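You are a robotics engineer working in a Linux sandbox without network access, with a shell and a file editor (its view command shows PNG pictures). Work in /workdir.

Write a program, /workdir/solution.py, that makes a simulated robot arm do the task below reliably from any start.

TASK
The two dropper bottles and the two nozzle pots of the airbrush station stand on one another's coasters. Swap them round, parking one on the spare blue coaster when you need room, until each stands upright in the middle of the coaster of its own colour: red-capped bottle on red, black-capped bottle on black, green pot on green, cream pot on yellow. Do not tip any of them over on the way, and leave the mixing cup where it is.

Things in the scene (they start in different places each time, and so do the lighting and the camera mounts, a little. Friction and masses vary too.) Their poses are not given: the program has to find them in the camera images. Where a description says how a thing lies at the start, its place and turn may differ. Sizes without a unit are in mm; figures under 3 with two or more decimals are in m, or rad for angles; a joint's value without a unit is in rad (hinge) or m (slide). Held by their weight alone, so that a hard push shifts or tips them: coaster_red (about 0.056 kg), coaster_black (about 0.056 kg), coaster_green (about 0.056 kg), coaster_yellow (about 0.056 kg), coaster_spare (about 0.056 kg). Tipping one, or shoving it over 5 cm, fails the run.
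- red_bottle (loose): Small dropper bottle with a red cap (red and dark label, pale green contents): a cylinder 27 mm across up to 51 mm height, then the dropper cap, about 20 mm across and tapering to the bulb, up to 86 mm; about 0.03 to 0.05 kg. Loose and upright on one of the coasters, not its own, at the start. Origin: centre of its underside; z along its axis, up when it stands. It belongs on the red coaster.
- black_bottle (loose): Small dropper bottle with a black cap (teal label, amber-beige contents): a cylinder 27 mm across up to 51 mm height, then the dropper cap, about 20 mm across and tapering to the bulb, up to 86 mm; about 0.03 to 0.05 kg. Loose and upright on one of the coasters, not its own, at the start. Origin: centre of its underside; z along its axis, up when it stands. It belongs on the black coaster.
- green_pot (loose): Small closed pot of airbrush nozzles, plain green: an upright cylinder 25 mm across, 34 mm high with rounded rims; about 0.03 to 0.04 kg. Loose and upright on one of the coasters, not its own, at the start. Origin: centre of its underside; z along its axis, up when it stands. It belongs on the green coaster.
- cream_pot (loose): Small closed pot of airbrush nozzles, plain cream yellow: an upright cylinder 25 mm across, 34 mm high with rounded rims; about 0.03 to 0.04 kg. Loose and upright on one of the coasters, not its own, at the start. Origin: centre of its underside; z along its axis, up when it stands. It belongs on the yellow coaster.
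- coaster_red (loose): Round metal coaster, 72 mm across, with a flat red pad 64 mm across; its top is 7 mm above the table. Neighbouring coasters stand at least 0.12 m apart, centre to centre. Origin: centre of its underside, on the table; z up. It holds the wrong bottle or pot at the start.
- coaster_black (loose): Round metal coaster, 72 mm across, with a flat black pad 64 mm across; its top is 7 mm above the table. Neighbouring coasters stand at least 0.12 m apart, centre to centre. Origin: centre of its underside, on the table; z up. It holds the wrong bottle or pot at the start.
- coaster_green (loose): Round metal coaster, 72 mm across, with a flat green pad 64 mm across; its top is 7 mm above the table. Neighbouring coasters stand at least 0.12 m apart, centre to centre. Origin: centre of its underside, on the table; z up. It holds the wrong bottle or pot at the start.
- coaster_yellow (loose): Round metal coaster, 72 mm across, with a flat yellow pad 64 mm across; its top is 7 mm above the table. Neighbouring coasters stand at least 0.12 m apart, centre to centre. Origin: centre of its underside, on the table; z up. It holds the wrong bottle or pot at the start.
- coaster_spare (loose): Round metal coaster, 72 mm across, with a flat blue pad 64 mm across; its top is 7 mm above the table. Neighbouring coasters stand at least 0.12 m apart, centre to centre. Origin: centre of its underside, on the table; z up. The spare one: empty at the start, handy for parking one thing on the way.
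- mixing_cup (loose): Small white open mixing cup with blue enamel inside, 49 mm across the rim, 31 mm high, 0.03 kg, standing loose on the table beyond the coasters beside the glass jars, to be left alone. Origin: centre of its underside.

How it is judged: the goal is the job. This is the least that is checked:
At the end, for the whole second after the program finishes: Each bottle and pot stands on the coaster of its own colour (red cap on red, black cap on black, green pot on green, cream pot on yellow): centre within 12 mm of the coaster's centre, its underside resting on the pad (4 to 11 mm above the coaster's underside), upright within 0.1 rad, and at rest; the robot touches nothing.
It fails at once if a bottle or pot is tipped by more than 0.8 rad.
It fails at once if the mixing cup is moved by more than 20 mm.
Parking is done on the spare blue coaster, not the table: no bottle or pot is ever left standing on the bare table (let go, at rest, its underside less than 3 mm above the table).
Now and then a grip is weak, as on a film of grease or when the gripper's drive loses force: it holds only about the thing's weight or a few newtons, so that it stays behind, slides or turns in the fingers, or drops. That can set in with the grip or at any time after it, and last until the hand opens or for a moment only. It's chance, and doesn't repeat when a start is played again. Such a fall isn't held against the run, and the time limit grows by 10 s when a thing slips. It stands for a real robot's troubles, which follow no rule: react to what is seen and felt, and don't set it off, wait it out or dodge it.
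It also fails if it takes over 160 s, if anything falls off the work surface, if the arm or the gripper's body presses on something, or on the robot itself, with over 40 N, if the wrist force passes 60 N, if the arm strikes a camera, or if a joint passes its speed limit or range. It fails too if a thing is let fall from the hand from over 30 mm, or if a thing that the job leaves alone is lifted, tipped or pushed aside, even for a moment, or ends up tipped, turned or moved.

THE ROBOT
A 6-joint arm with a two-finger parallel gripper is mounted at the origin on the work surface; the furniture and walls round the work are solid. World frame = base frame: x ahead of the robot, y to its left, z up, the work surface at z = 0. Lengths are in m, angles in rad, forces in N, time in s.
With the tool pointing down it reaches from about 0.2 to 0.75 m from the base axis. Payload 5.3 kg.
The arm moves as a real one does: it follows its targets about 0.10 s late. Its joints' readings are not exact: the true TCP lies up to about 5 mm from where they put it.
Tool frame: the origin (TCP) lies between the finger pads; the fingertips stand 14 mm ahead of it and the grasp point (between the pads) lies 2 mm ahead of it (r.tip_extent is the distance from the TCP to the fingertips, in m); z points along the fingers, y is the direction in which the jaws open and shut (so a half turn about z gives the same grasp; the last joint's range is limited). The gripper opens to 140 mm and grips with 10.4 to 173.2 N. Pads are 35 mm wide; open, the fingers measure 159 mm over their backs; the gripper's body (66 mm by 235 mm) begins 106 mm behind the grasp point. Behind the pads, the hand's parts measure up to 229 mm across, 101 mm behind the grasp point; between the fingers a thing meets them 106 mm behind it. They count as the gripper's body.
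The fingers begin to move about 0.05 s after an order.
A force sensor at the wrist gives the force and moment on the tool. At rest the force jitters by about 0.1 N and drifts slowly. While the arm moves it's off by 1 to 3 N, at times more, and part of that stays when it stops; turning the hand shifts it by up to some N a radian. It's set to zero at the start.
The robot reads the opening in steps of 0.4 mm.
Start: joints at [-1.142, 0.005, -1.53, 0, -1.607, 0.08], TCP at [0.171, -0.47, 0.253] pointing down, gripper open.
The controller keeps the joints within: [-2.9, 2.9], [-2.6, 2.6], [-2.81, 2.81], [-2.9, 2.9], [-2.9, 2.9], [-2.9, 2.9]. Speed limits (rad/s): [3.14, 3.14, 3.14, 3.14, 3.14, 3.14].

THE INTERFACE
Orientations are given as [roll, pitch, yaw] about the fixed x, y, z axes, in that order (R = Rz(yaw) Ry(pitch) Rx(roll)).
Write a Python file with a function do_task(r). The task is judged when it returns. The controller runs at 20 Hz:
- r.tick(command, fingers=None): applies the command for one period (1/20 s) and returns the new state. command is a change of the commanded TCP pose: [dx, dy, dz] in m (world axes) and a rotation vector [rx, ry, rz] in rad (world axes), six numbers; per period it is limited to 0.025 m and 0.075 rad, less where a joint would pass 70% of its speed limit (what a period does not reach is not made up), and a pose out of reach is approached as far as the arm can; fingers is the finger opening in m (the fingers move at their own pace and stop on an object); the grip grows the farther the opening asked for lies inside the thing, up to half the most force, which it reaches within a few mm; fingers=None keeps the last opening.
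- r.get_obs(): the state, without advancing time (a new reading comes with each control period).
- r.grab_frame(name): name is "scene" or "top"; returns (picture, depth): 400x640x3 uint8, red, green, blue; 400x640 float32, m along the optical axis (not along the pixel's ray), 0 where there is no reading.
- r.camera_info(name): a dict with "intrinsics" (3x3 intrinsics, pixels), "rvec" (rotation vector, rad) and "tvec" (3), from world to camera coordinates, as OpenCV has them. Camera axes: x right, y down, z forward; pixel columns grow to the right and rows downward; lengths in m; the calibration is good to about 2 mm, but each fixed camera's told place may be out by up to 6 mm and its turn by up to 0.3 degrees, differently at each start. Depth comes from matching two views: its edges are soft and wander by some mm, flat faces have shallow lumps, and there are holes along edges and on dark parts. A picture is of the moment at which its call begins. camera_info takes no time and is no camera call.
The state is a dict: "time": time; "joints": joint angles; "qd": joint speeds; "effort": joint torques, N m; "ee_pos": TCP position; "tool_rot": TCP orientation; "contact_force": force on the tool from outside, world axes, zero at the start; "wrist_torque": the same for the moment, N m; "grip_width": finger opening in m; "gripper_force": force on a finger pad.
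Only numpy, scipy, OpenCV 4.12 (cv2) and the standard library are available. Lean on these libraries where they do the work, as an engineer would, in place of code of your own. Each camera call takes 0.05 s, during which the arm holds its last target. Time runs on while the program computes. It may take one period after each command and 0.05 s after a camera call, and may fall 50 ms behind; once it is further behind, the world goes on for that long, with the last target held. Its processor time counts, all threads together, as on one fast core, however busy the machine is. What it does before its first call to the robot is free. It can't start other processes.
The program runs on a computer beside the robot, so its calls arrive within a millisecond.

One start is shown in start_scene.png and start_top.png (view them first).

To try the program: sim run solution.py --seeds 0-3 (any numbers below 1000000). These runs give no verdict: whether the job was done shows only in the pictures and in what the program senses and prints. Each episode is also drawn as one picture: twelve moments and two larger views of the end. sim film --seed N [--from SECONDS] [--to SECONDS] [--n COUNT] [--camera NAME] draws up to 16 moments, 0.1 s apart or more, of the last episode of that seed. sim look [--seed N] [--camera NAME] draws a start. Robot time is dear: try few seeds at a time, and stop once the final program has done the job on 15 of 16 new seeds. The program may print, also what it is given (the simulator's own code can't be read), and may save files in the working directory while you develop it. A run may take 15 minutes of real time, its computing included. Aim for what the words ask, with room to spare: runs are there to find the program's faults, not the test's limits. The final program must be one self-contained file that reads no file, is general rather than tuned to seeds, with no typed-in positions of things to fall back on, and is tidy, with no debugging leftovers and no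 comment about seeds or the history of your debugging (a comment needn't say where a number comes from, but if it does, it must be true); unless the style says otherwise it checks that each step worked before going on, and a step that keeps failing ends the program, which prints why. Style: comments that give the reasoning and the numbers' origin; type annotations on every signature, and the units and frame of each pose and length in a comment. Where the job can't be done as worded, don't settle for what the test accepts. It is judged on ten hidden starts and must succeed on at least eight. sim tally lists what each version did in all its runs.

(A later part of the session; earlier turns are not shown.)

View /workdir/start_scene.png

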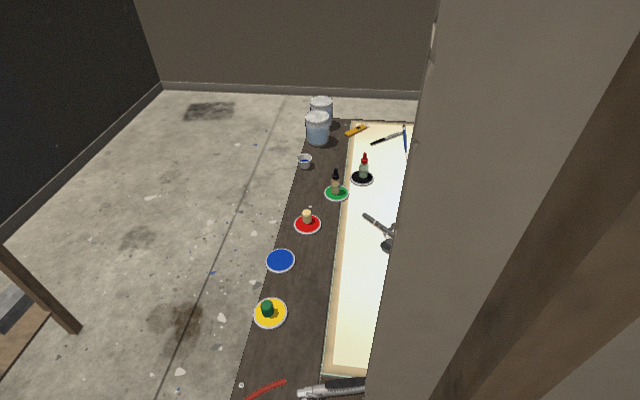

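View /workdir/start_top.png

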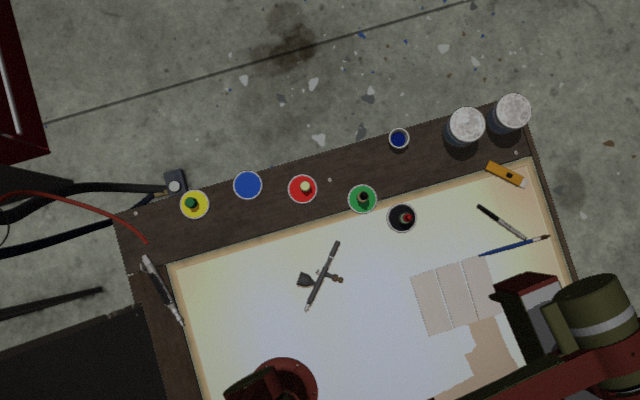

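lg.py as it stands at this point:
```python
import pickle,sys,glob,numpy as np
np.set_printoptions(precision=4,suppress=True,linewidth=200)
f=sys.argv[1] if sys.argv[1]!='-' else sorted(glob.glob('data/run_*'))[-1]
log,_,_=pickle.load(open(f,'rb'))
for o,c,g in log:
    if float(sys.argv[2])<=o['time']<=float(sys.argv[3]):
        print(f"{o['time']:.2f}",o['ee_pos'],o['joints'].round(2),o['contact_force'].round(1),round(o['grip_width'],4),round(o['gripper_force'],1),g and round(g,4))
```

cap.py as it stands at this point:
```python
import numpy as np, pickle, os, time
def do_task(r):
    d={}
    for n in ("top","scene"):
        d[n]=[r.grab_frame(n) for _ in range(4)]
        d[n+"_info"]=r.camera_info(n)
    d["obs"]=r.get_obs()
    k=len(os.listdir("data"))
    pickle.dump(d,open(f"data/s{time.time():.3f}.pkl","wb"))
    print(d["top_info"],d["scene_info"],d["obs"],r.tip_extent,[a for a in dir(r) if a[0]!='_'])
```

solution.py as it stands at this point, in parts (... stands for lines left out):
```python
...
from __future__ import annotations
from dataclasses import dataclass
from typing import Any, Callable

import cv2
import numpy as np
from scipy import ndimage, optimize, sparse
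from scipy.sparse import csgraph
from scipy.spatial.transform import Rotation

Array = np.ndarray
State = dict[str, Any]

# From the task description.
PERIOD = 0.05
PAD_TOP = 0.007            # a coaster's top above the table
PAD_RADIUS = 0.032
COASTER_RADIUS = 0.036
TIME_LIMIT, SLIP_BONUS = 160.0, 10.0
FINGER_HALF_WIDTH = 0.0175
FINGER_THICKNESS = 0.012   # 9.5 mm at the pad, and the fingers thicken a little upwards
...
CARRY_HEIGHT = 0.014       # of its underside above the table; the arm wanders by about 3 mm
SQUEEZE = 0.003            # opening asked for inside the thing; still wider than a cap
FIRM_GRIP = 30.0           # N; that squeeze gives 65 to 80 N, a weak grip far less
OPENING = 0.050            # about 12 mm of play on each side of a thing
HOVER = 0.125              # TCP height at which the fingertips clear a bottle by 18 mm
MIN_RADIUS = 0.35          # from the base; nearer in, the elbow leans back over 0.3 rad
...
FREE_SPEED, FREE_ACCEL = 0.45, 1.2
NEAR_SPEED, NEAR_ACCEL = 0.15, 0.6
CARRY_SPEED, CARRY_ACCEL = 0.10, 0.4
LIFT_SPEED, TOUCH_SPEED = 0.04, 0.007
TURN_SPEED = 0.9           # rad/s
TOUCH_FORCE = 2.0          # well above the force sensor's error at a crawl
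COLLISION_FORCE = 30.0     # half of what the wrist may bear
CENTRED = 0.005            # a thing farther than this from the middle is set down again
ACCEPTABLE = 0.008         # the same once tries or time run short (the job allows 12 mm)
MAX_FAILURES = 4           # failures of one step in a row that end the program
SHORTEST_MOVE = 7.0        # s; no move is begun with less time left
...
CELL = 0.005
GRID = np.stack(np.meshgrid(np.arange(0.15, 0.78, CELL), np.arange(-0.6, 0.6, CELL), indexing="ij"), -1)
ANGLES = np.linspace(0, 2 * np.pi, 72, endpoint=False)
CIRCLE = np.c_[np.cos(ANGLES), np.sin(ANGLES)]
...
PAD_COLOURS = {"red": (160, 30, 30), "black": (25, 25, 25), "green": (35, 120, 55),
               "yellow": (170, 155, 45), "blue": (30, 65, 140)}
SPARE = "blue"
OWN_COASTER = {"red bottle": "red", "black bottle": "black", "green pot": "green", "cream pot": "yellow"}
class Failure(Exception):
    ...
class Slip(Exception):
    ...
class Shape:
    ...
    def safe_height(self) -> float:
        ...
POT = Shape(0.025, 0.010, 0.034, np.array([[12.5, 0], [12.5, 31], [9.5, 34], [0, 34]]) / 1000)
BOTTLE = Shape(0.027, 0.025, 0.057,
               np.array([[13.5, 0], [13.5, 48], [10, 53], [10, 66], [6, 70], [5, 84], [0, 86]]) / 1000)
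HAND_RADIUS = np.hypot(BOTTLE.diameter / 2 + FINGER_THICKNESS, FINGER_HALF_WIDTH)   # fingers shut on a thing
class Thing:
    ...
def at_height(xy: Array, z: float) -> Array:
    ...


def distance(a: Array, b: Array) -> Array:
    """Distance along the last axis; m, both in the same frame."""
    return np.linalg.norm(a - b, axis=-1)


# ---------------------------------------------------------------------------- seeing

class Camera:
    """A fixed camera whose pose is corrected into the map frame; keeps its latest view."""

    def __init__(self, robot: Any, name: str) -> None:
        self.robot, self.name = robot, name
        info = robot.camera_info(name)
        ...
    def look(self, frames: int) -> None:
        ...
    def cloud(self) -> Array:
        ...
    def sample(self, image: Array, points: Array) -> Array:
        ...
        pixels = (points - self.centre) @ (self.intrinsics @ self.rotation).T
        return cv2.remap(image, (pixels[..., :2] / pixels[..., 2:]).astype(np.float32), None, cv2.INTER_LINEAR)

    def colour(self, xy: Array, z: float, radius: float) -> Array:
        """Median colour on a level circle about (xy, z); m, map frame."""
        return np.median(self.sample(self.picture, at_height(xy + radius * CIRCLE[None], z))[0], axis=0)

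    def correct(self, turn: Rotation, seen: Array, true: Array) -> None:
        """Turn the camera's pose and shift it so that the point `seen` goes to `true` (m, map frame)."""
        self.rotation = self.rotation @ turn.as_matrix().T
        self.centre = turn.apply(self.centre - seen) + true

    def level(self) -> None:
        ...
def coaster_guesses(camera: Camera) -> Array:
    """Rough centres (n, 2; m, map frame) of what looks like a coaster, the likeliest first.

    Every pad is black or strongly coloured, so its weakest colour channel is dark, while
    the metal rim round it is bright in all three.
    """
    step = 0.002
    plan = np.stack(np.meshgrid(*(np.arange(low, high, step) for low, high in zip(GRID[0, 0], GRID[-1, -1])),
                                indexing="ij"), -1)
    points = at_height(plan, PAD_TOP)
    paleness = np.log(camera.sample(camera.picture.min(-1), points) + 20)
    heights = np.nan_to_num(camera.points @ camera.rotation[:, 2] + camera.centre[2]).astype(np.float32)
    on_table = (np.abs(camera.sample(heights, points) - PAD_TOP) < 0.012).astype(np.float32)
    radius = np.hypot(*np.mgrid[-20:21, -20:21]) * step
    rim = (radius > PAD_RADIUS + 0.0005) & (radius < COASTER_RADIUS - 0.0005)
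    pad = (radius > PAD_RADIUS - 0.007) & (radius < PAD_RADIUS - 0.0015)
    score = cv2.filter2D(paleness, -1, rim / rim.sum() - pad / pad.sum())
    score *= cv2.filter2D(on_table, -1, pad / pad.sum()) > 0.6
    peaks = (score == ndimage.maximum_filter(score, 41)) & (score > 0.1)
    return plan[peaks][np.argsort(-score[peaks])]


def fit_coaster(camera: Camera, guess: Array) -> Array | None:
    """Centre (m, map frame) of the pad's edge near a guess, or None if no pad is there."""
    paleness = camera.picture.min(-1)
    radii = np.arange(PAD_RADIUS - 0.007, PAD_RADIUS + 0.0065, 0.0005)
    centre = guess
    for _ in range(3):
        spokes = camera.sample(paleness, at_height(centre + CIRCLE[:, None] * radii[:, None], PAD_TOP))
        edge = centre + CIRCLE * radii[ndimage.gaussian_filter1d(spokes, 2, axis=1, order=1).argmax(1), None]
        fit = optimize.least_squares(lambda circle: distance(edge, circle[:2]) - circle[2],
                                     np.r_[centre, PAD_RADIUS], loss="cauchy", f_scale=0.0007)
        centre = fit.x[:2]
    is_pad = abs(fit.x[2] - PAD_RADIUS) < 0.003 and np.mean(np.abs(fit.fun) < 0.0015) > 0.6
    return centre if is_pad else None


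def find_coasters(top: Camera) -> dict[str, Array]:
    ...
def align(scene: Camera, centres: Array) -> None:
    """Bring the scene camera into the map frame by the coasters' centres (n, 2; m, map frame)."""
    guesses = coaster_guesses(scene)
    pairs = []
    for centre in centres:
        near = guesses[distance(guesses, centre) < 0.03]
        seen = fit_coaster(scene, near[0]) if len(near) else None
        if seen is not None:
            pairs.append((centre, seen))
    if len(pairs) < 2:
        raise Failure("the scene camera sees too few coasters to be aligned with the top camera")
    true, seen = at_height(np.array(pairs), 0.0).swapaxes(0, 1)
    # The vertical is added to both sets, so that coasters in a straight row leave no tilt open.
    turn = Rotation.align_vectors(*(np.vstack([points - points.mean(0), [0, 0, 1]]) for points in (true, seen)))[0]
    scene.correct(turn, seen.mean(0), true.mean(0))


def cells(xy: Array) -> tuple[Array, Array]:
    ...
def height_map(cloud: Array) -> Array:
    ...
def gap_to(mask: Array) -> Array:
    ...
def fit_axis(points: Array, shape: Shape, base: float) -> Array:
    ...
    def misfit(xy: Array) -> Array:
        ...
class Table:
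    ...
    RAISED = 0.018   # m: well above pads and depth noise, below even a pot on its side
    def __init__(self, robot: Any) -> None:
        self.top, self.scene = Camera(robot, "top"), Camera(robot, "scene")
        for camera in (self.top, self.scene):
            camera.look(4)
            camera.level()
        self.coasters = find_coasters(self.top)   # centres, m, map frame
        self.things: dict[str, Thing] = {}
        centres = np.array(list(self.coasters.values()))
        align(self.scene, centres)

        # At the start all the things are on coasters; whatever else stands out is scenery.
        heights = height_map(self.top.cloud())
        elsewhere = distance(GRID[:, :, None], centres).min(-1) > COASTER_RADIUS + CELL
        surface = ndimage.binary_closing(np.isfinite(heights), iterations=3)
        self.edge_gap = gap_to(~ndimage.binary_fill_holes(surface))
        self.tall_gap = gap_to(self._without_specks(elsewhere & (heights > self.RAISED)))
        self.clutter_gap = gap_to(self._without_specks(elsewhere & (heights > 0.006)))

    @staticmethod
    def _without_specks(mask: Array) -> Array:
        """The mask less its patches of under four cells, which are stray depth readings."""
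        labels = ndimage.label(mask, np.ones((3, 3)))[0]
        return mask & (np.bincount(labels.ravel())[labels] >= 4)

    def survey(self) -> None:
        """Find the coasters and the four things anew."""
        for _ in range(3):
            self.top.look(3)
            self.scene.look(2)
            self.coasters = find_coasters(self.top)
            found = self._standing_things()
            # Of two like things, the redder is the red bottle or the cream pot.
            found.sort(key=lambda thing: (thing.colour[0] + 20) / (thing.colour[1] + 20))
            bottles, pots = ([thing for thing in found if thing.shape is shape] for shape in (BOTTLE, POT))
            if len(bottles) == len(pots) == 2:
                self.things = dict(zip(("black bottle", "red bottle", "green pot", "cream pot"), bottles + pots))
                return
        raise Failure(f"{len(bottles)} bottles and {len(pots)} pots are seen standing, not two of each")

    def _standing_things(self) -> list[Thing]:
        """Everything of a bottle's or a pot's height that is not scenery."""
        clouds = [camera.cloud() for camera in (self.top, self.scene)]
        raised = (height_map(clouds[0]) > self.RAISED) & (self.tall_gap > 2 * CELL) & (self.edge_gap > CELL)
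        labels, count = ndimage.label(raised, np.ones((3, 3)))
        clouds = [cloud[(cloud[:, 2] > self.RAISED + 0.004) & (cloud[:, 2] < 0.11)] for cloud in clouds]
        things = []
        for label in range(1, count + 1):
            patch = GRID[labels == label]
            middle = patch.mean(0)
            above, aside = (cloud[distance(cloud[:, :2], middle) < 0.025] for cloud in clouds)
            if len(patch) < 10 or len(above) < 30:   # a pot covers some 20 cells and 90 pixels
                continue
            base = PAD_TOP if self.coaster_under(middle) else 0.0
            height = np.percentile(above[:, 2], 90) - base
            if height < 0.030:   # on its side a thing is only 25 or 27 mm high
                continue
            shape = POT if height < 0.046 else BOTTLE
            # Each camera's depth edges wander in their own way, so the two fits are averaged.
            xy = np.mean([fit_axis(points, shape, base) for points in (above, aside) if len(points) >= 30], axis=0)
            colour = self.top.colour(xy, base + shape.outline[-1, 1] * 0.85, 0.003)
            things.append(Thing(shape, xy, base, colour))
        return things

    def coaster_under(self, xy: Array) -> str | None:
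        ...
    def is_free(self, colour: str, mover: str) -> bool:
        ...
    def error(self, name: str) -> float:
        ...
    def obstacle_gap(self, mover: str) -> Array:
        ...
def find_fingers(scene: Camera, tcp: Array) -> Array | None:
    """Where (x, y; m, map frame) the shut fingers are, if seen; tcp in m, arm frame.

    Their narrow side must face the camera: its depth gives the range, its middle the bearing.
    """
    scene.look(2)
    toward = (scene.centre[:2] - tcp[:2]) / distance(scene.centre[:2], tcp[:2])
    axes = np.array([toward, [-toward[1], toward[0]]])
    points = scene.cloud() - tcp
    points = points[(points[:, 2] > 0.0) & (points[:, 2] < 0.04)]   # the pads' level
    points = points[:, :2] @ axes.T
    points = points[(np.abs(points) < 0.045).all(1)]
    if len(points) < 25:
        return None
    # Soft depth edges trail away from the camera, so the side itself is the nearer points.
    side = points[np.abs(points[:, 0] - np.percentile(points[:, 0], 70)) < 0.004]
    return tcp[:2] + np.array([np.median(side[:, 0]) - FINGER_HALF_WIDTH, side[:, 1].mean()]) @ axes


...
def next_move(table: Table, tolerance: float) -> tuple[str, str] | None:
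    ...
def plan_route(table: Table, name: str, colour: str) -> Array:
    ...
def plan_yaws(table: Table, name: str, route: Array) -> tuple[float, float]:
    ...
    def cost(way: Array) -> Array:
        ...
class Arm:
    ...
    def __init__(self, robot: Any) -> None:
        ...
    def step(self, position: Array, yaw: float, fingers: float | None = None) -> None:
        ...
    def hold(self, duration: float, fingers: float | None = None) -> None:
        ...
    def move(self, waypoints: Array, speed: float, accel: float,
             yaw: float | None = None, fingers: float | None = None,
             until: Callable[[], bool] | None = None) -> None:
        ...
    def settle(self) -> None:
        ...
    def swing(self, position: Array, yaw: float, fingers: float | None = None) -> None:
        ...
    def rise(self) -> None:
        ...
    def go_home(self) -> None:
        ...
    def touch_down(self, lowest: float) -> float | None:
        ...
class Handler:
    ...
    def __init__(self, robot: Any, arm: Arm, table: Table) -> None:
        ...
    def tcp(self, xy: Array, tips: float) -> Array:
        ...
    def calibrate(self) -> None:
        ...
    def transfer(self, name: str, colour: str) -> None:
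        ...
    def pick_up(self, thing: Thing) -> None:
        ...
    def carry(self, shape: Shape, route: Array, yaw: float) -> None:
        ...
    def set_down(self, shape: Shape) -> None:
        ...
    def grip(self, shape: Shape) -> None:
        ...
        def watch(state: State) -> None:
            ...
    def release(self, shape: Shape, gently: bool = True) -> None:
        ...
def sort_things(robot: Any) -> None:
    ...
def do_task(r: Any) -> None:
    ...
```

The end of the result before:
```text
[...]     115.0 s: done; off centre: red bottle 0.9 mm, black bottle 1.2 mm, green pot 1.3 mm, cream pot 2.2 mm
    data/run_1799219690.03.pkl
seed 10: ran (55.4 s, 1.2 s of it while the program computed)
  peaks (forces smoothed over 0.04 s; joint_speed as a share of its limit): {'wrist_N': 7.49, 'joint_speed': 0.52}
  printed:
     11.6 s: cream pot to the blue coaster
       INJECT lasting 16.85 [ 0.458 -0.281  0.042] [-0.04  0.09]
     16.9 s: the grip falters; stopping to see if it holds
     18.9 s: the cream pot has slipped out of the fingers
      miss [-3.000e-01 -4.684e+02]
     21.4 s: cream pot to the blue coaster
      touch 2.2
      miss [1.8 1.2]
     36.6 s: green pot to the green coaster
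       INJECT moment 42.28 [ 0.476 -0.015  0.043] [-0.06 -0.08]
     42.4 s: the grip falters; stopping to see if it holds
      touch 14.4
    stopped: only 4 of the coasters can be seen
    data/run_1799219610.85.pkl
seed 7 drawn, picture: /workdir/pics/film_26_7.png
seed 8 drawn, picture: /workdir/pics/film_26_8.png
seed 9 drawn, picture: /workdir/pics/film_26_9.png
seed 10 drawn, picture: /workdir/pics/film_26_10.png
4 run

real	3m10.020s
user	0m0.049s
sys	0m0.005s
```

```bash
cd /workdir; python3 - <<'E'
import pickle,cv2,numpy as np,solution as s
log,fr,infos=pickle.load(open('data/run_1799219610.85.pkl','rb'))
class R:
    i=0
    def camera_info(o,n): return infos[n]
    def grab_frame(o,n): o.i+=1;l=[f[2] for f in fr if f[0]==n];return l[o.i%len(l)]
c=s.Camera(R(),'top');c.look(3);c.level()
for g in s.coaster_guesses(c)[:12]: print(g,s.fit_coaster(c,g))
cv2.imwrite('o.png',np.vstack([cv2.resize(fr[0][2][0][110:290,140:500],None,fx=4,fy=4,interpolation=cv2.INTER_CUBIC),cv2.resize(fr[-1][2][0][130:370,140:500],None,fx=4,fy=4,interpolation=cv2.INTER_CUBIC)])[...,::-1])
E
python3 lg.py data/run_1799219610.85.pkl 42.1 46 | awk 'NR%2==0'
```

View /workdir/o.png

```text
[ 0.482 -0.122] [ 0.48314661 -0.122153  ]
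[0.448 0.208] [0.4489822  0.20879335]
[ 0.474 -0.308] [ 0.47427061 -0.3070955 ]
[ 0.336 -0.296] [ 0.33613443 -0.29290141]
[4.74000000e-01 5.55111512e-16] [4.73858979e-01 2.02781713e-05]
[0.15  0.264] None
[ 0.262 -0.068] None
[ 0.586 -0.6  ] None
[ 0.424 -0.516] None
[ 0.508 -0.562] None
[ 0.598 -0.528] None
[ 0.584 -0.29 ] None
42.18 [ 0.4818 -0.0091  0.0433] [ 0.06  0.05 -1.92  0.   -1.17  0.75] [1.2 0.8 0.3] 0.024 80.6 None
42.28 [ 0.4758 -0.015   0.0429] [ 0.05  0.04 -1.93  0.   -1.17  0.72] [ 0.   0.3 -0.6] 0.024 80.6 None
42.38 [ 0.4692 -0.0226  0.0427] [ 0.04  0.02 -1.95  0.   -1.17  0.68] [-0.6  0.1 -0.5] 0.0248 15.1 0.0253
42.48 [ 0.4645 -0.029   0.0426] [ 0.02  0.01 -1.96  0.   -1.17  0.65] [-1.4 -1.7  0.2] 0.0252 2.0 0.0253
42.58 [ 0.4632 -0.0305  0.0423] [ 0.02  0.01 -1.96  0.   -1.17  0.64] [0.4 0.3 4.6] 0.024 60.7 None
42.68 [ 0.463  -0.0308  0.0423] [ 0.02  0.01 -1.96  0.   -1.17  0.64] [0.6 1.2 7.3] 0.0236 71.8 None
42.78 [ 0.463  -0.0309  0.0423] [ 0.02  0.01 -1.96  0.   -1.17  0.64] [0.6 1.3 7.3] 0.0236 71.9 None
42.88 [ 0.463  -0.0309  0.0423] [ 0.02  0.01 -1.96  0.   -1.17  0.64] [-0.1  0.   0.5] 0.0236 71.9 None
42.98 [ 0.4612 -0.0312  0.0432] [ 0.02  0.01 -1.96  0.   -1.17  0.64] [-0.2  0.1 -0.4] 0.0236 71.9 None
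43.08 [ 0.4585 -0.0314  0.0448] [ 0.02  0.   -1.96  0.   -1.18  0.64] [-0.3 -0.2 -0.4] 0.0236 71.9 None
43.18 [ 0.4575 -0.0316  0.0478] [ 0.02 -0.   -1.96  0.   -1.19  0.64] [-0.4 -0.2 -1. ] 0.0248 6.3 None
43.28 [ 0.4587 -0.0317  0.0524] [ 0.02 -0.01 -1.95  0.   -1.2   0.64] [-0.3 -0.1 -0.5] 0.024 38.3 None
43.38 [ 0.4598 -0.0317  0.0568] [ 0.02 -0.01 -1.95  0.   -1.21  0.64] [-0.2 -0.4  0.2] 0.0236 62.9 None
43.48 [ 0.4606 -0.0317  0.0596] [ 0.02 -0.01 -1.94  0.   -1.21  0.64] [ 0.  -0.2 -0. ] 0.0236 63.3 None
43.58 [ 0.4607 -0.0317  0.06  ] [ 0.02 -0.01 -1.94  0.   -1.21  0.64] [-0.2 -0.4 -0.2] 0.0236 63.3 None
43.68 [ 0.4608 -0.0317  0.0601] [ 0.02 -0.01 -1.94  0.   -1.21  0.64] [-0.2 -0.5 -0.4] 0.0236 63.3 None
43.78 [ 0.4609 -0.0317  0.0602] [ 0.02 -0.01 -1.94  0.   -1.21  0.64] [ 0.  -0.5 -0.4] 0.0236 63.3 None
43.88 [ 0.4611 -0.0317  0.0604] [ 0.02 -0.01 -1.94  0.   -1.21  0.64] [-0.3 -0.4 -0.8] 0.0236 63.3 None
43.98 [ 0.4616 -0.0317  0.0607] [ 0.02 -0.01 -1.94  0.   -1.21  0.64] [-0.6 -0.3 -0.9] 0.0236 63.3 None
44.08 [ 0.4619 -0.0336  0.0618] [ 0.01 -0.01 -1.94  0.   -1.21  0.62] [-0.4  0.3 -1.3] 0.0236 63.3 None
44.18 [ 0.4608 -0.0383  0.0631] [ 0.   -0.02 -1.94  0.   -1.21  0.6 ] [ 0.3 -0.1 -0.1] 0.0236 63.3 None
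44.28 [ 0.4564 -0.0442  0.0624] [-0.01 -0.03 -1.95  0.   -1.21  0.57] [-0.5 -0.4  0.1] 0.0236 63.3 None
44.38 [ 0.4518 -0.0504  0.0615] [-0.02 -0.04 -1.96  0.   -1.21  0.54] [-0.6 -1.1 -0.5] 0.0236 63.3 None
44.48 [ 0.4476 -0.0565  0.0609] [-0.04 -0.04 -1.97  0.   -1.21  0.51] [-0.4 -1.  -0.6] 0.0236 63.3 None
44.58 [ 0.443  -0.0624  0.0606] [-0.05 -0.05 -1.98  0.   -1.21  0.48] [ 0.1 -0.1 -0.3] 0.0236 63.3 None
44.68 [ 0.4391 -0.0683  0.0604] [-0.06 -0.06 -1.99  0.   -1.21  0.45] [ 0.2 -0.3  0. ] 0.0236 63.3 None
44.78 [ 0.4351 -0.0741  0.0604] [-0.08 -0.06 -1.99  0.   -1.21  0.42] [ 0.6 -0.5  0.2] 0.0236 63.3 None
44.88 [ 0.4312 -0.0798  0.0603] [-0.09 -0.07 -2.    0.   -1.21  0.39] [ 0.7 -0.5 -0.3] 0.0236 63.3 None
44.98 [ 0.4274 -0.0856  0.0603] [-0.11 -0.08 -2.01  0.   -1.21  0.36] [-0.1 -0.3 -1. ] 0.0236 63.3 None
45.08 [ 0.4238 -0.0915  0.0604] [-0.12 -0.09 -2.01  0.   -1.22  0.33] [ 0.1 -0.2 -1. ] 0.0236 63.3 None
45.18 [ 0.4204 -0.0976  0.0604] [-0.14 -0.09 -2.02  0.   -1.22  0.3 ] [-0.8 -0.2 -0.5] 0.0236 63.3 None
45.28 [ 0.4174 -0.1039  0.0604] [-0.15 -0.09 -2.02  0.   -1.22  0.27] [-0.1 -0.1 -0.5] 0.0236 63.3 None
45.38 [ 0.4149 -0.1104  0.0604] [-0.17 -0.1  -2.02  0.   -1.22  0.24] [-0.4 -0.6 -0.5] 0.0236 63.3 None
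45.48 [ 0.413  -0.117   0.0604] [-0.18 -0.1  -2.02  0.   -1.22  0.2 ] [ 0.2 -0.9  0.2] 0.0236 63.3 None
45.58 [ 0.411  -0.1237  0.0604] [-0.2  -0.1  -2.02  0.   -1.22  0.17] [ 0.2 -0.4 -0.1] 0.0236 63.3 None
45.68 [ 0.4091 -0.1302  0.0602] [-0.22 -0.1  -2.02  0.   -1.22  0.14] [-1.   0.1  0.2] 0.0236 63.3 None
45.78 [ 0.409  -0.1368  0.0601] [-0.23 -0.09 -2.02  0.   -1.22  0.11] [-0.7  0.5 -0.3] 0.0236 63.3 None
45.88 [ 0.4104 -0.1434  0.0604] [-0.24 -0.08 -2.01  0.   -1.22  0.08] [-0.7 -0.2 -0.4] 0.0236 63.3 None
45.98 [ 0.4128 -0.15    0.0606] [-0.26 -0.07 -2.    0.   -1.22  0.05] [-0.2 -0.1  0.4] 0.0236 63.3 None
```

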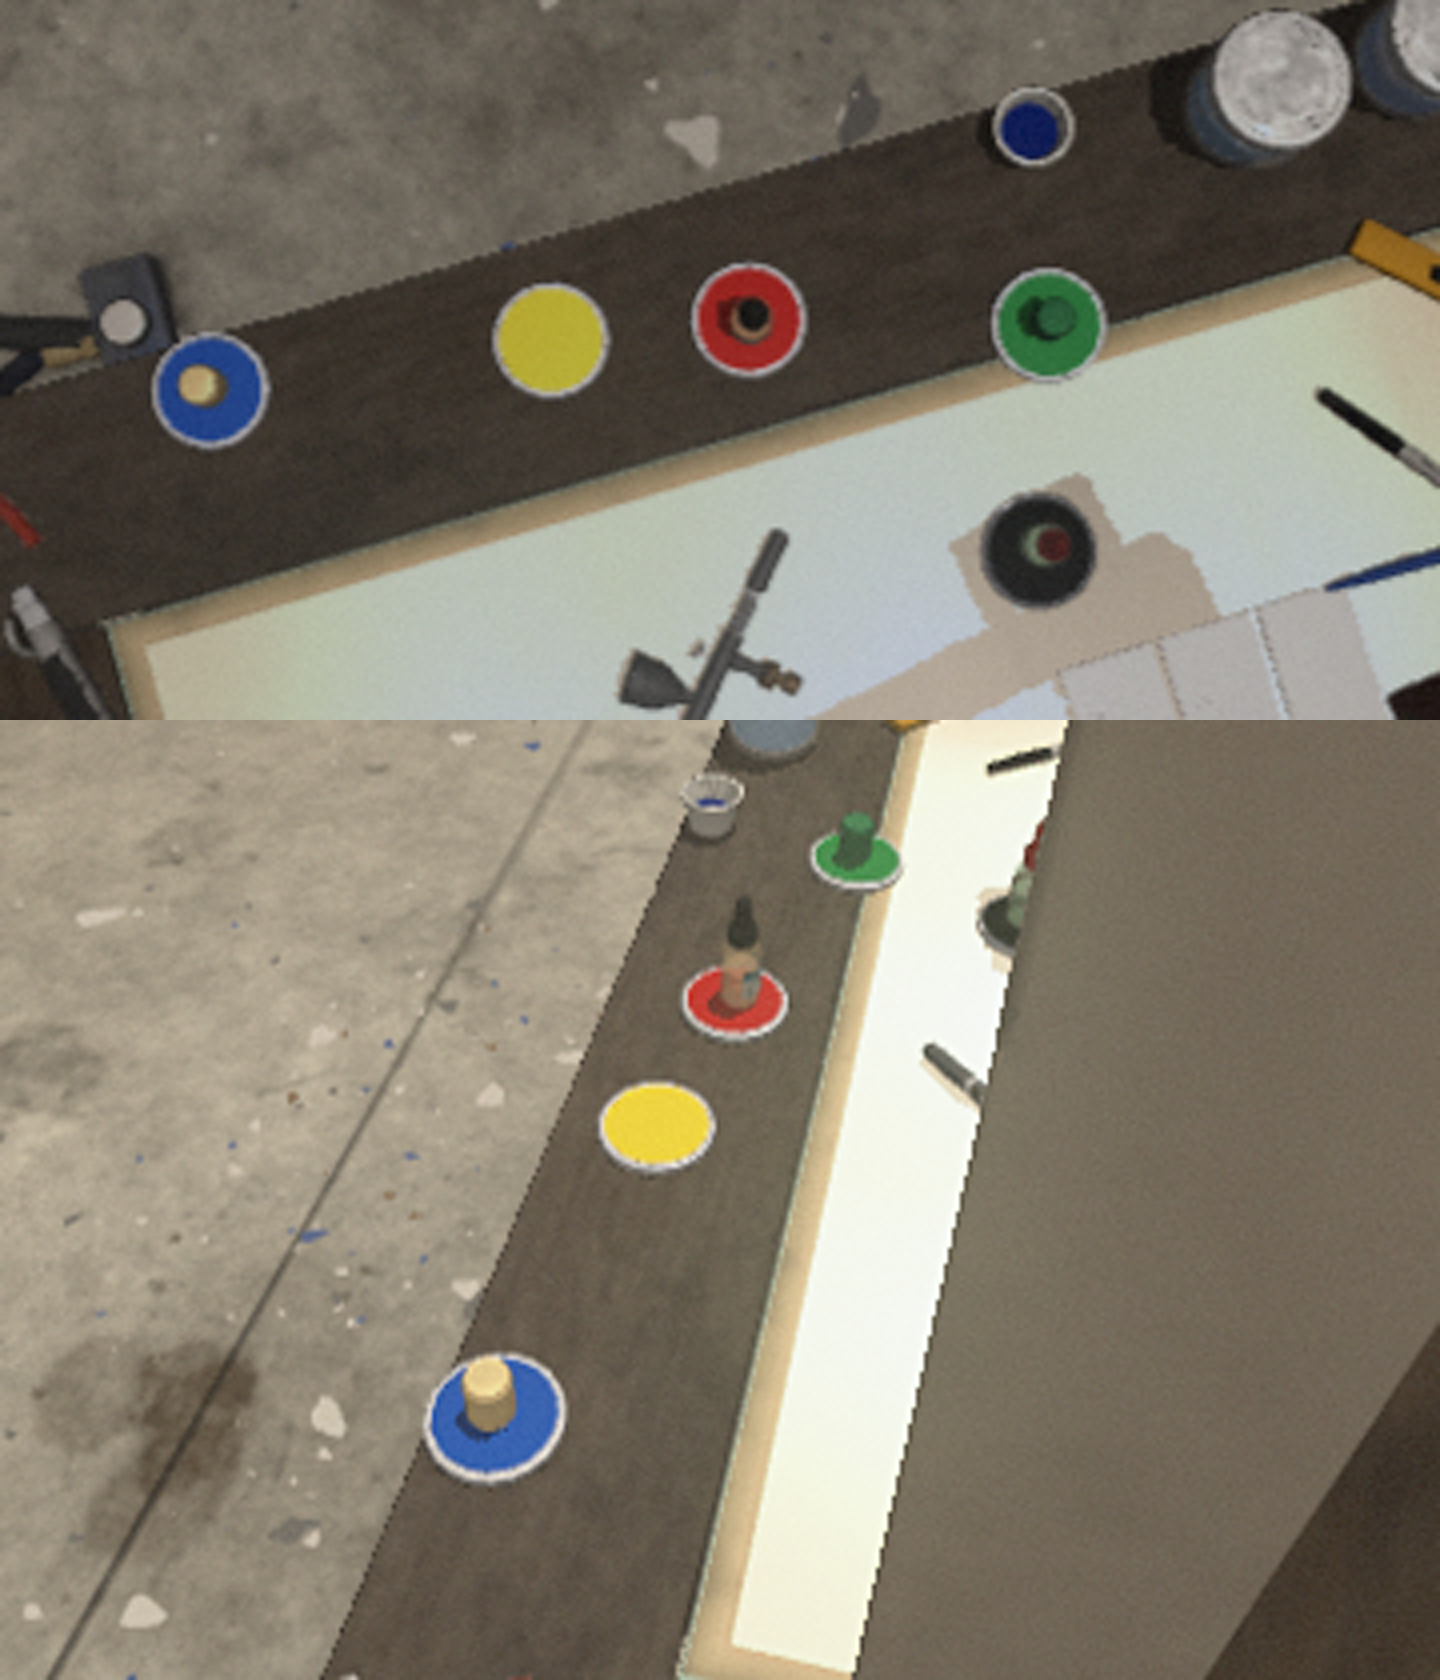

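```bash
cd /workdir; cp data/run_1799219610.85.pkl data/shadow.pkl; sed -i '/print(d/d' cap.py; sim run cap.py --seeds 100-123 | tail -1; python3 - <<'E'
t=open('solution.py').read()
def rep(a,b):
    global t
    assert t.count(a)==1,(a,t.count(a));t=t.replace(a,b)
def between(a,b,new):
    global t
    i=t.index(a);j=t.index(b,i);t=t[:i]+new+t[j:]
rep('''    def correct(self,''','''    def paleness(self) -> Array:
        """Logarithm of the picture's weakest colour channel, so that shadows leave its steps unchanged.

        It is low on every pad, as they are black or strongly coloured, and high on their metal rims.
        """
        return np.log(self.picture.min(-1) + 5)

    def hidden(self, xy: Array, z: float) -> bool:
        """Whether something near the camera covers anything within 25 mm of (xy, z); m, map frame."""
        ring = at_height(xy + 0.025 * CIRCLE[None], z)
        seen = self.sample(self.points[..., 2].astype(np.float32), ring)
        return bool((seen < 0.6 * (ring - self.centre) @ self.rotation[2]).any())

    def correct(self,''')
between('    """Rough centres',"    step = 0.002",'    """Rough centres (n, 2; m, map frame) of dark discs in pale rims on the table, the likeliest first."""\n')
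rep("np.log(camera.sample(camera.picture.min(-1), points) + 20)","camera.sample(camera.paleness(), points)")
rep("    paleness = camera.picture.min(-1)\n","    paleness = camera.paleness()\n")
rep("PAD_RADIUS + 0.0065, 0.0005","COASTER_RADIUS + 0.004, 0.0005")
rep("    is_pad = abs(fit.x[2] - PAD_RADIUS) < 0.003 and np.mean(np.abs(fit.fun) < 0.0015) > 0.6\n","""    # In a shadow on a bright ground the sharpest edge may be the rim's outer one; it is as good.
    is_pad = PAD_RADIUS - 0.004 < fit.x[2] < COASTER_RADIUS + 0.002 and np.mean(np.abs(fit.fun) < 0.002) > 0.6
    DEBUG.append((camera.name,round(float(fit.x[2])*1000,1),round(float(np.mean(np.abs(fit.fun) < 0.002)),2),bool(is_pad)))
""")
rep("Array = np.ndarray\n","Array = np.ndarray\nDEBUG=[]\n")
rep("        seen = fit_coaster(scene, near[0]) if len(near) else None\n","        seen = fit_coaster(scene, near[0]) if len(near) and not scene.hidden(centre, PAD_TOP) else None\n")
between("    def survey(self)","    def _standing_things",'''    def survey(self) -> None:
        """Find the coasters and the four things anew."""
        retried(self._survey_once)

    def _look_for_coasters(self) -> None:
        self.top.look(3)
        self.coasters = find_coasters(self.top)

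    def _survey_once(self) -> None:
        self._look_for_coasters()
        self.scene.look(2)
        # Of two like things, the redder is the red bottle or the cream pot.
        found = sorted(self._standing_things(), key=lambda thing: (thing.colour[0] + 20) / (thing.colour[1] + 20))
        bottles, pots = ([thing for thing in found if thing.shape is shape] for shape in (BOTTLE, POT))
        if len(bottles) != 2 or len(pots) != 2:
            raise Failure(f"{len(bottles)} bottle(s) and {len(pots)} pot(s) are seen standing, not two of each")
        self.things = dict(zip(("black bottle", "red bottle", "green pot", "cream pot"), bottles + pots))

''')
rep('''        self.coasters = find_coasters(self.top)   # centres, m, map frame
        self.things: dict[str, Thing] = {}
''','''        self.coasters: dict[str, Array] = {}   # centres, m, map frame
        self.things: dict[str, Thing] = {}
        retried(self._look_for_coasters)
''')
rep("            camera.look(4)\n","            camera.look(3)\n")
between("            # Each camera's depth edges","            colour = self.top",'''            xy = fit_axis(above, shape, base)
            if len(aside) >= 30 and not self.scene.hidden(xy, base + height / 2):
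                # Each camera's depth edges wander in their own way, so the two fits are averaged.
                DEBUG.append(("d",round(float(distance(xy,fit_axis(aside, shape, base)))*1000,1),round(float(height)*1000),len(patch),len(above)))
                xy = (xy + fit_axis(aside, shape, base)) / 2
''')
rep("    if len(points) < 25:\n","    if len(points) < 25 or scene.hidden(tcp[:2], tcp[2]):\n")
rep('''# ---------------------------------------------------------------------------- seeing
''','''def retried(step: Callable[[], None]) -> None:
    """Run a step, giving it up to three tries."""
    for tries_left in (2, 1, 0):
        try:
            return step()
        except Failure:
            if not tries_left:
                raise


# ---------------------------------------------------------------------------- seeing
''')
open('solution.py','w').write(t)
E
cat > off2.py <<'E'
import pickle,glob,numpy as np,cv2,solution as s
class R:
    def __init__(o,d): o.d=d;o.i=0
    def camera_info(o,n): return o.d[n+'_info']
    def grab_frame(o,n): o.i+=1;return o.d[n][o.i%len(o.d[n])]
D=[pickle.load(open(f,'rb')) for f in sorted(glob.glob('data/s1*.pkl'))]
_,fr,inf=pickle.load(open('data/shadow.pkl','rb'))
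D.append({'top':[f[2] for f in fr[:3]],'scene':[f[2] for f in fr[3:]],'top_info':inf['top'],'scene_info':inf['scene']})
tiles=[];allc=[]
COL=dict(red=(255,0,0),black=(0,0,0),green=(0,255,0),yellow=(255,255,0),blue=(0,0,255))
for d in D:
    dbg=getattr(s,'DEBUG',[]);dbg.clear();T=s.Table(R(d));T.survey()
    print([x[1:3] for x in dbg if x[0]=='top'][:8],sum(x[3] for x in dbg if x[0]=='scene'),[x[1:] for x in dbg if x[0]=='d'])
    allc+=list(T.coasters.values())
    G=np.stack(np.meshgrid(np.arange(.62,.28,-.002),np.arange(.35,-.47,-.002),indexing='ij'),-1)
    im=T.top.sample(T.top.picture,s.at_height(G,.007)).astype(np.uint8);px=lambda p,dy=0:(int((.35-p[1])/.002),int((.62-p[0])/.002)+dy)
    for c,p in T.coasters.items(): cv2.circle(im,px(p),22,COL[c],1)
    for n,t in T.things.items(): cv2.putText(im,n[:2]+n.split()[1][0].upper(),px(t.xy,-26),0,.4,(255,255,255))
    for k in range(8):
        m=s.next_move(T,.005) if d is not D[-1] or 1 else None
        if m is None: break
        rt=s.plan_route(T,*m);s.plan_yaws(T,m[0],rt)
        g,c=T.obstacle_gap(m[0])[s.cells(rt)].min(),T.clutter_gap[s.cells(rt)].min()
        if g<.048 or c<.033 or np.linalg.norm(rt,axis=1).min()<.36: print('   TIGHT',m,g,c,np.linalg.norm(rt,axis=1).min())
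        cv2.polylines(im,[np.array([px(p) for p in rt],np.int32)],False,(255,0,255),1);T.things[m[0]].xy=T.coasters[m[1]]
    tiles.append(im)
a=np.array(allc);print(a.min(0),a.max(0),np.degrees(np.arctan2(a[:,1],a[:,0])).max(),np.hypot(*a.T).min())
while len(tiles)%4: tiles.append(tiles[0]*0)
cv2.imwrite('o.png',np.vstack([np.hstack(tiles[i:i+4]) for i in range(0,len(tiles),4)])[...,::-1])
E
OMP_NUM_THREADS=1 OPENBLAS_NUM_THREADS=1 python3 off2.py
```

View /workdir/o.png

```text
24 run
[(30.3, 1.0), (30.6, 1.0), (30.5, 1.0), (30.7, 1.0), (30.7, 0.99), (33.3, 0.49), (30.1, 0.57), (28.7, 0.62)] 5 [(2.3, 35, 27, 101), (3.5, 74, 37, 137), (1.4, 35, 30, 97), (2.8, 69, 43, 164)]
[(30.9, 1.0), (30.8, 1.0), (30.7, 1.0), (30.9, 1.0), (30.9, 1.0), (31.5, 0.47), (33.3, 0.51), (27.9, 0.58)] 5 [(2.8, 34, 29, 107), (1.9, 73, 40, 145), (0.7, 34, 27, 96), (1.4, 76, 37, 133)]
[(30.6, 1.0), (30.4, 1.0), (30.5, 1.0), (30.8, 1.0), (30.6, 1.0), (34.3, 0.43), (31.8, 0.36), (32.8, 0.53)] 5 [(3.5, 33, 22, 85), (2.5, 76, 34, 118), (3.5, 70, 42, 173), (3.0, 36, 27, 95)]
[(30.5, 1.0), (30.8, 1.0), (30.6, 1.0), (30.7, 1.0), (31.2, 1.0), (31.0, 0.4), (32.5, 0.4), (28.7, 0.5)] 5 [(2.8, 33, 22, 89), (3.1, 35, 28, 107), (4.5, 73, 43, 147), (2.3, 75, 33, 133)]
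[(30.8, 1.0), (30.8, 1.0), (30.9, 1.0), (31.0, 1.0), (30.8, 1.0), (33.3, 0.47), (31.8, 0.4), (33.2, 0.38)] 5 [(4.6, 74, 34, 121), (5.0, 35, 24, 90), (4.7, 34, 23, 83), (5.2, 74, 36, 135)]
   TIGHT ('green pot', 'green') 0.053333074389220456 0.0670820393249937 0.3555096204507272
   TIGHT ('black bottle', 'black') 0.05590971191601306 0.06041522986797286 0.3552125808091447
   TIGHT ('red bottle', 'red') 0.05282706711140109 0.08732124598286489 0.35534377227148956
[(30.5, 1.0), (30.5, 1.0), (30.7, 1.0), (30.8, 1.0), (30.7, 1.0), (32.4, 0.36), (27.5, 0.54), (29.6, 0.56)] 5 [(0.3, 34, 22, 96), (3.3, 71, 38, 160), (1.1, 75, 41, 151), (1.4, 32, 24, 99)]
[(30.9, 1.0), (30.8, 1.0), (30.7, 1.0), (30.9, 1.0), (30.9, 1.0), (29.4, 0.53), (33.2, 0.53), (28.6, 0.54)] 5 [(5.0, 33, 24, 88), (5.2, 71, 34, 131), (5.4, 75, 36, 127), (2.0, 35, 28, 99)]
[(30.6, 1.0), (30.7, 1.0), (30.8, 1.0), (30.7, 1.0), (30.8, 1.0), (32.8, 0.51), (29.5, 0.49), (32.5, 0.46)] 5 [(1.9, 73, 31, 118), (3.0, 70, 36, 140), (1.5, 34, 29, 103), (4.1, 35, 25, 94)]
   TIGHT ('cream pot', 'yellow') 0.04286076778076095 0.0670820393249937 0.4582032179281321
[(30.7, 1.0), (30.9, 1.0), (30.8, 1.0), (31.0, 1.0), (30.7, 1.0), (30.4, 0.44), (32.6, 0.42), (32.0, 0.43)] 5 [(3.6, 75, 36, 132), (1.9, 69, 34, 144), (2.9, 35, 30, 105), (2.5, 34, 30, 100)]
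[(30.6, 1.0), (30.4, 1.0), (30.7, 1.0), (30.6, 1.0), (30.8, 1.0), (30.7, 0.46), (29.6, 0.44), (30.2, 0.5)] 5 [(3.7, 32, 25, 87), (0.9, 34, 26, 93), (1.2, 72, 38, 142), (4.3, 72, 35, 142)]
[(30.6, 1.0), (30.7, 1.0), (30.6, 1.0), (30.8, 1.0), (30.7, 1.0), (32.3, 0.5), (31.3, 0.43), (32.7, 0.39)] 5 [(3.0, 71, 30, 133), (2.1, 33, 26, 101), (3.6, 76, 33, 127), (2.6, 35, 27, 103)]
[(30.3, 1.0), (30.5, 1.0), (30.5, 1.0), (30.6, 1.0), (30.7, 1.0), (33.4, 0.47), (32.3, 0.43), (31.0, 0.46)] 5 [(4.1, 74, 32, 126), (2.1, 36, 26, 98), (4.2, 34, 22, 82), (5.0, 72, 36, 144)]
[(30.7, 1.0), (31.0, 1.0), (30.8, 1.0), (30.9, 1.0), (30.8, 1.0), (33.8, 0.49), (32.4, 0.35), (33.3, 0.43)] 5 [(2.8, 71, 37, 138), (2.1, 37, 32, 113), (3.4, 35, 27, 88), (3.8, 74, 32, 130)]
[(30.4, 1.0), (30.6, 1.0), (30.5, 1.0), (30.6, 1.0), (30.8, 1.0), (32.0, 0.4), (28.8, 0.49), (32.4, 0.46)] 5 [(3.2, 72, 38, 144), (3.8, 35, 25, 95), (2.6, 74, 42, 162), (3.7, 34, 23, 91)]
[(30.6, 1.0), (30.6, 1.0), (30.6, 1.0), (30.5, 1.0), (30.7, 1.0), (33.1, 0.44), (30.3, 0.5), (31.8, 0.46)] 5 [(2.3, 73, 33, 128), (3.0, 33, 20, 81), (2.9, 64, 32, 122), (2.2, 34, 26, 97)]
[(30.3, 1.0), (30.6, 1.0), (30.6, 1.0), (30.9, 1.0), (30.6, 1.0), (30.5, 0.5), (32.0, 0.33), (29.4, 0.54)] 5 [(1.8, 35, 28, 97), (3.5, 73, 33, 131), (4.2, 66, 33, 135), (4.1, 35, 26, 94)]
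   TIGHT ('black bottle', 'black') 0.055216792890137215 0.044721359549995794 0.3590061687372192
[(30.7, 1.0), (30.6, 1.0), (30.7, 1.0), (30.9, 1.0), (30.8, 1.0), (34.7, 0.46), (31.4, 0.47), (32.3, 0.43)] 5 [(4.5, 33, 26, 94), (1.5, 78, 32, 138), (2.8, 74, 36, 149), (3.4, 35, 25, 100)]
   TIGHT ('cream pot', 'yellow') 0.053985628946164085 0.026925824035672518 0.37009323598564514
[(30.5, 1.0), (30.7, 1.0), (30.7, 1.0), (30.6, 1.0), (30.9, 1.0), (29.8, 0.42), (32.1, 0.47), (30.3, 0.31)] 5 [(3.2, 72, 41, 157), (1.4, 33, 25, 96), (2.6, 34, 22, 92), (1.5, 71, 36, 146)]
[(30.4, 1.0), (30.5, 1.0), (30.5, 1.0), (30.8, 1.0), (30.6, 1.0), (34.0, 0.43), (31.1, 0.43), (31.4, 0.44)] 5 [(4.1, 35, 31, 112), (3.9, 68, 36, 153), (5.1, 73, 29, 109), (3.3, 33, 26, 93)]
[(30.6, 1.0), (30.8, 1.0), (30.9, 1.0), (30.8, 1.0), (30.8, 1.0), (32.0, 0.43), (33.5, 0.51), (34.8, 0.49)] 5 [(2.0, 35, 29, 95), (3.7, 35, 28, 99), (1.6, 72, 37, 141), (4.6, 68, 29, 114)]
[(30.7, 1.0), (30.9, 1.0), (30.8, 1.0), (30.9, 1.0), (31.1, 1.0), (30.2, 0.47), (32.3, 0.43), (34.0, 0.49)] 4 [(2.8, 34, 33, 115), (3.5, 71, 34, 127), (2.0, 35, 30, 106), (3.3, 76, 34, 128)]
[(30.6, 1.0), (30.6, 1.0), (30.7, 1.0), (31.0, 1.0), (31.1, 1.0), (32.0, 0.47), (32.3, 0.49), (33.5, 0.44)] 5 [(2.7, 36, 29, 112), (2.6, 74, 39, 146), (3.7, 34, 24, 89), (2.2, 71, 37, 136)]
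[(30.8, 1.0), (30.7, 1.0), (31.0, 1.0), (30.9, 1.0), (31.2, 1.0), (31.9, 0.43), (31.9, 0.46), (32.6, 0.38)] 5 [(1.5, 72, 33, 140), (4.3, 35, 25, 91), (2.4, 74, 36, 135), (2.8, 35, 25, 90)]
[(30.5, 1.0), (30.5, 1.0), (30.6, 1.0), (30.7, 1.0), (30.8, 1.0), (32.4, 0.46), (33.0, 0.42), (32.7, 0.49)] 5 [(2.3, 75, 35, 123), (4.4, 69, 35, 135), (4.0, 36, 28, 105), (4.5, 37, 25, 87)]
[(30.7, 1.0), (30.8, 1.0), (30.7, 1.0), (30.8, 1.0), (30.8, 1.0), (33.2, 0.49), (31.2, 0.43), (28.9, 0.43)] 5 [(4.5, 34, 28, 92), (5.0, 63, 19, 75), (2.8, 71, 32, 139)]
[(30.5, 1.0), (30.6, 1.0), (30.6, 1.0), (30.7, 1.0), (30.7, 1.0), (32.4, 0.4), (30.4, 0.46), (33.4, 0.5)] 5 [(1.9, 36, 23, 84), (3.1, 74, 37, 134), (1.9, 34, 27, 94), (2.9, 71, 38, 163)]
   TIGHT ('red bottle', 'red') 0.052433030699291464 0.035355339059327376 0.35473167527354277
   TIGHT ('cream pot', 'yellow') 0.05518751164764241 0.10295630140987001 0.35431213639881637
[(30.6, 1.0), (30.7, 1.0), (30.8, 1.0), (30.8, 1.0), (30.9, 1.0), (34.1, 0.47), (30.0, 0.46), (32.6, 0.49)] 5 [(5.0, 68, 36, 137), (1.5, 72, 35, 130), (2.7, 35, 26, 83), (2.5, 35, 25, 94)]
[(30.6, 1.0), (30.7, 1.0), (30.6, 1.0), (30.8, 1.0), (30.9, 1.0), (32.2, 0.42), (30.4, 0.46), (29.7, 0.5)] 5 [(1.7, 34, 24, 89), (3.0, 71, 40, 164), (3.4, 35, 28, 105), (2.9, 71, 34, 125)]
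[(30.6, 1.0), (30.8, 1.0), (31.0, 1.0), (30.9, 1.0), (30.8, 1.0), (34.4, 0.4), (30.2, 0.51), (32.2, 0.42)] 5 [(2.8, 70, 36, 147), (2.5, 33, 25, 96), (2.0, 34, 26, 98), (0.6, 74, 41, 141)]
[(30.4, 1.0), (30.5, 1.0), (30.6, 1.0), (30.7, 1.0), (30.8, 1.0), (31.9, 0.36), (30.2, 0.42), (34.0, 0.51)] 5 [(2.5, 70, 34, 140), (2.7, 74, 39, 140), (3.3, 34, 26, 89), (2.1, 35, 27, 92)]
[(30.5, 1.0), (30.8, 1.0), (30.7, 1.0), (31.5, 1.0), (30.7, 1.0), (33.2, 0.46), (31.4, 0.38), (31.0, 0.4)] 4 [(3.1, 34, 31, 109), (3.7, 33, 23, 85), (1.0, 76, 34, 130)]
[ 0.33575215 -0.41899182] [0.54762341 0.26406063] 33.478205786462674 0.423948772185986
```

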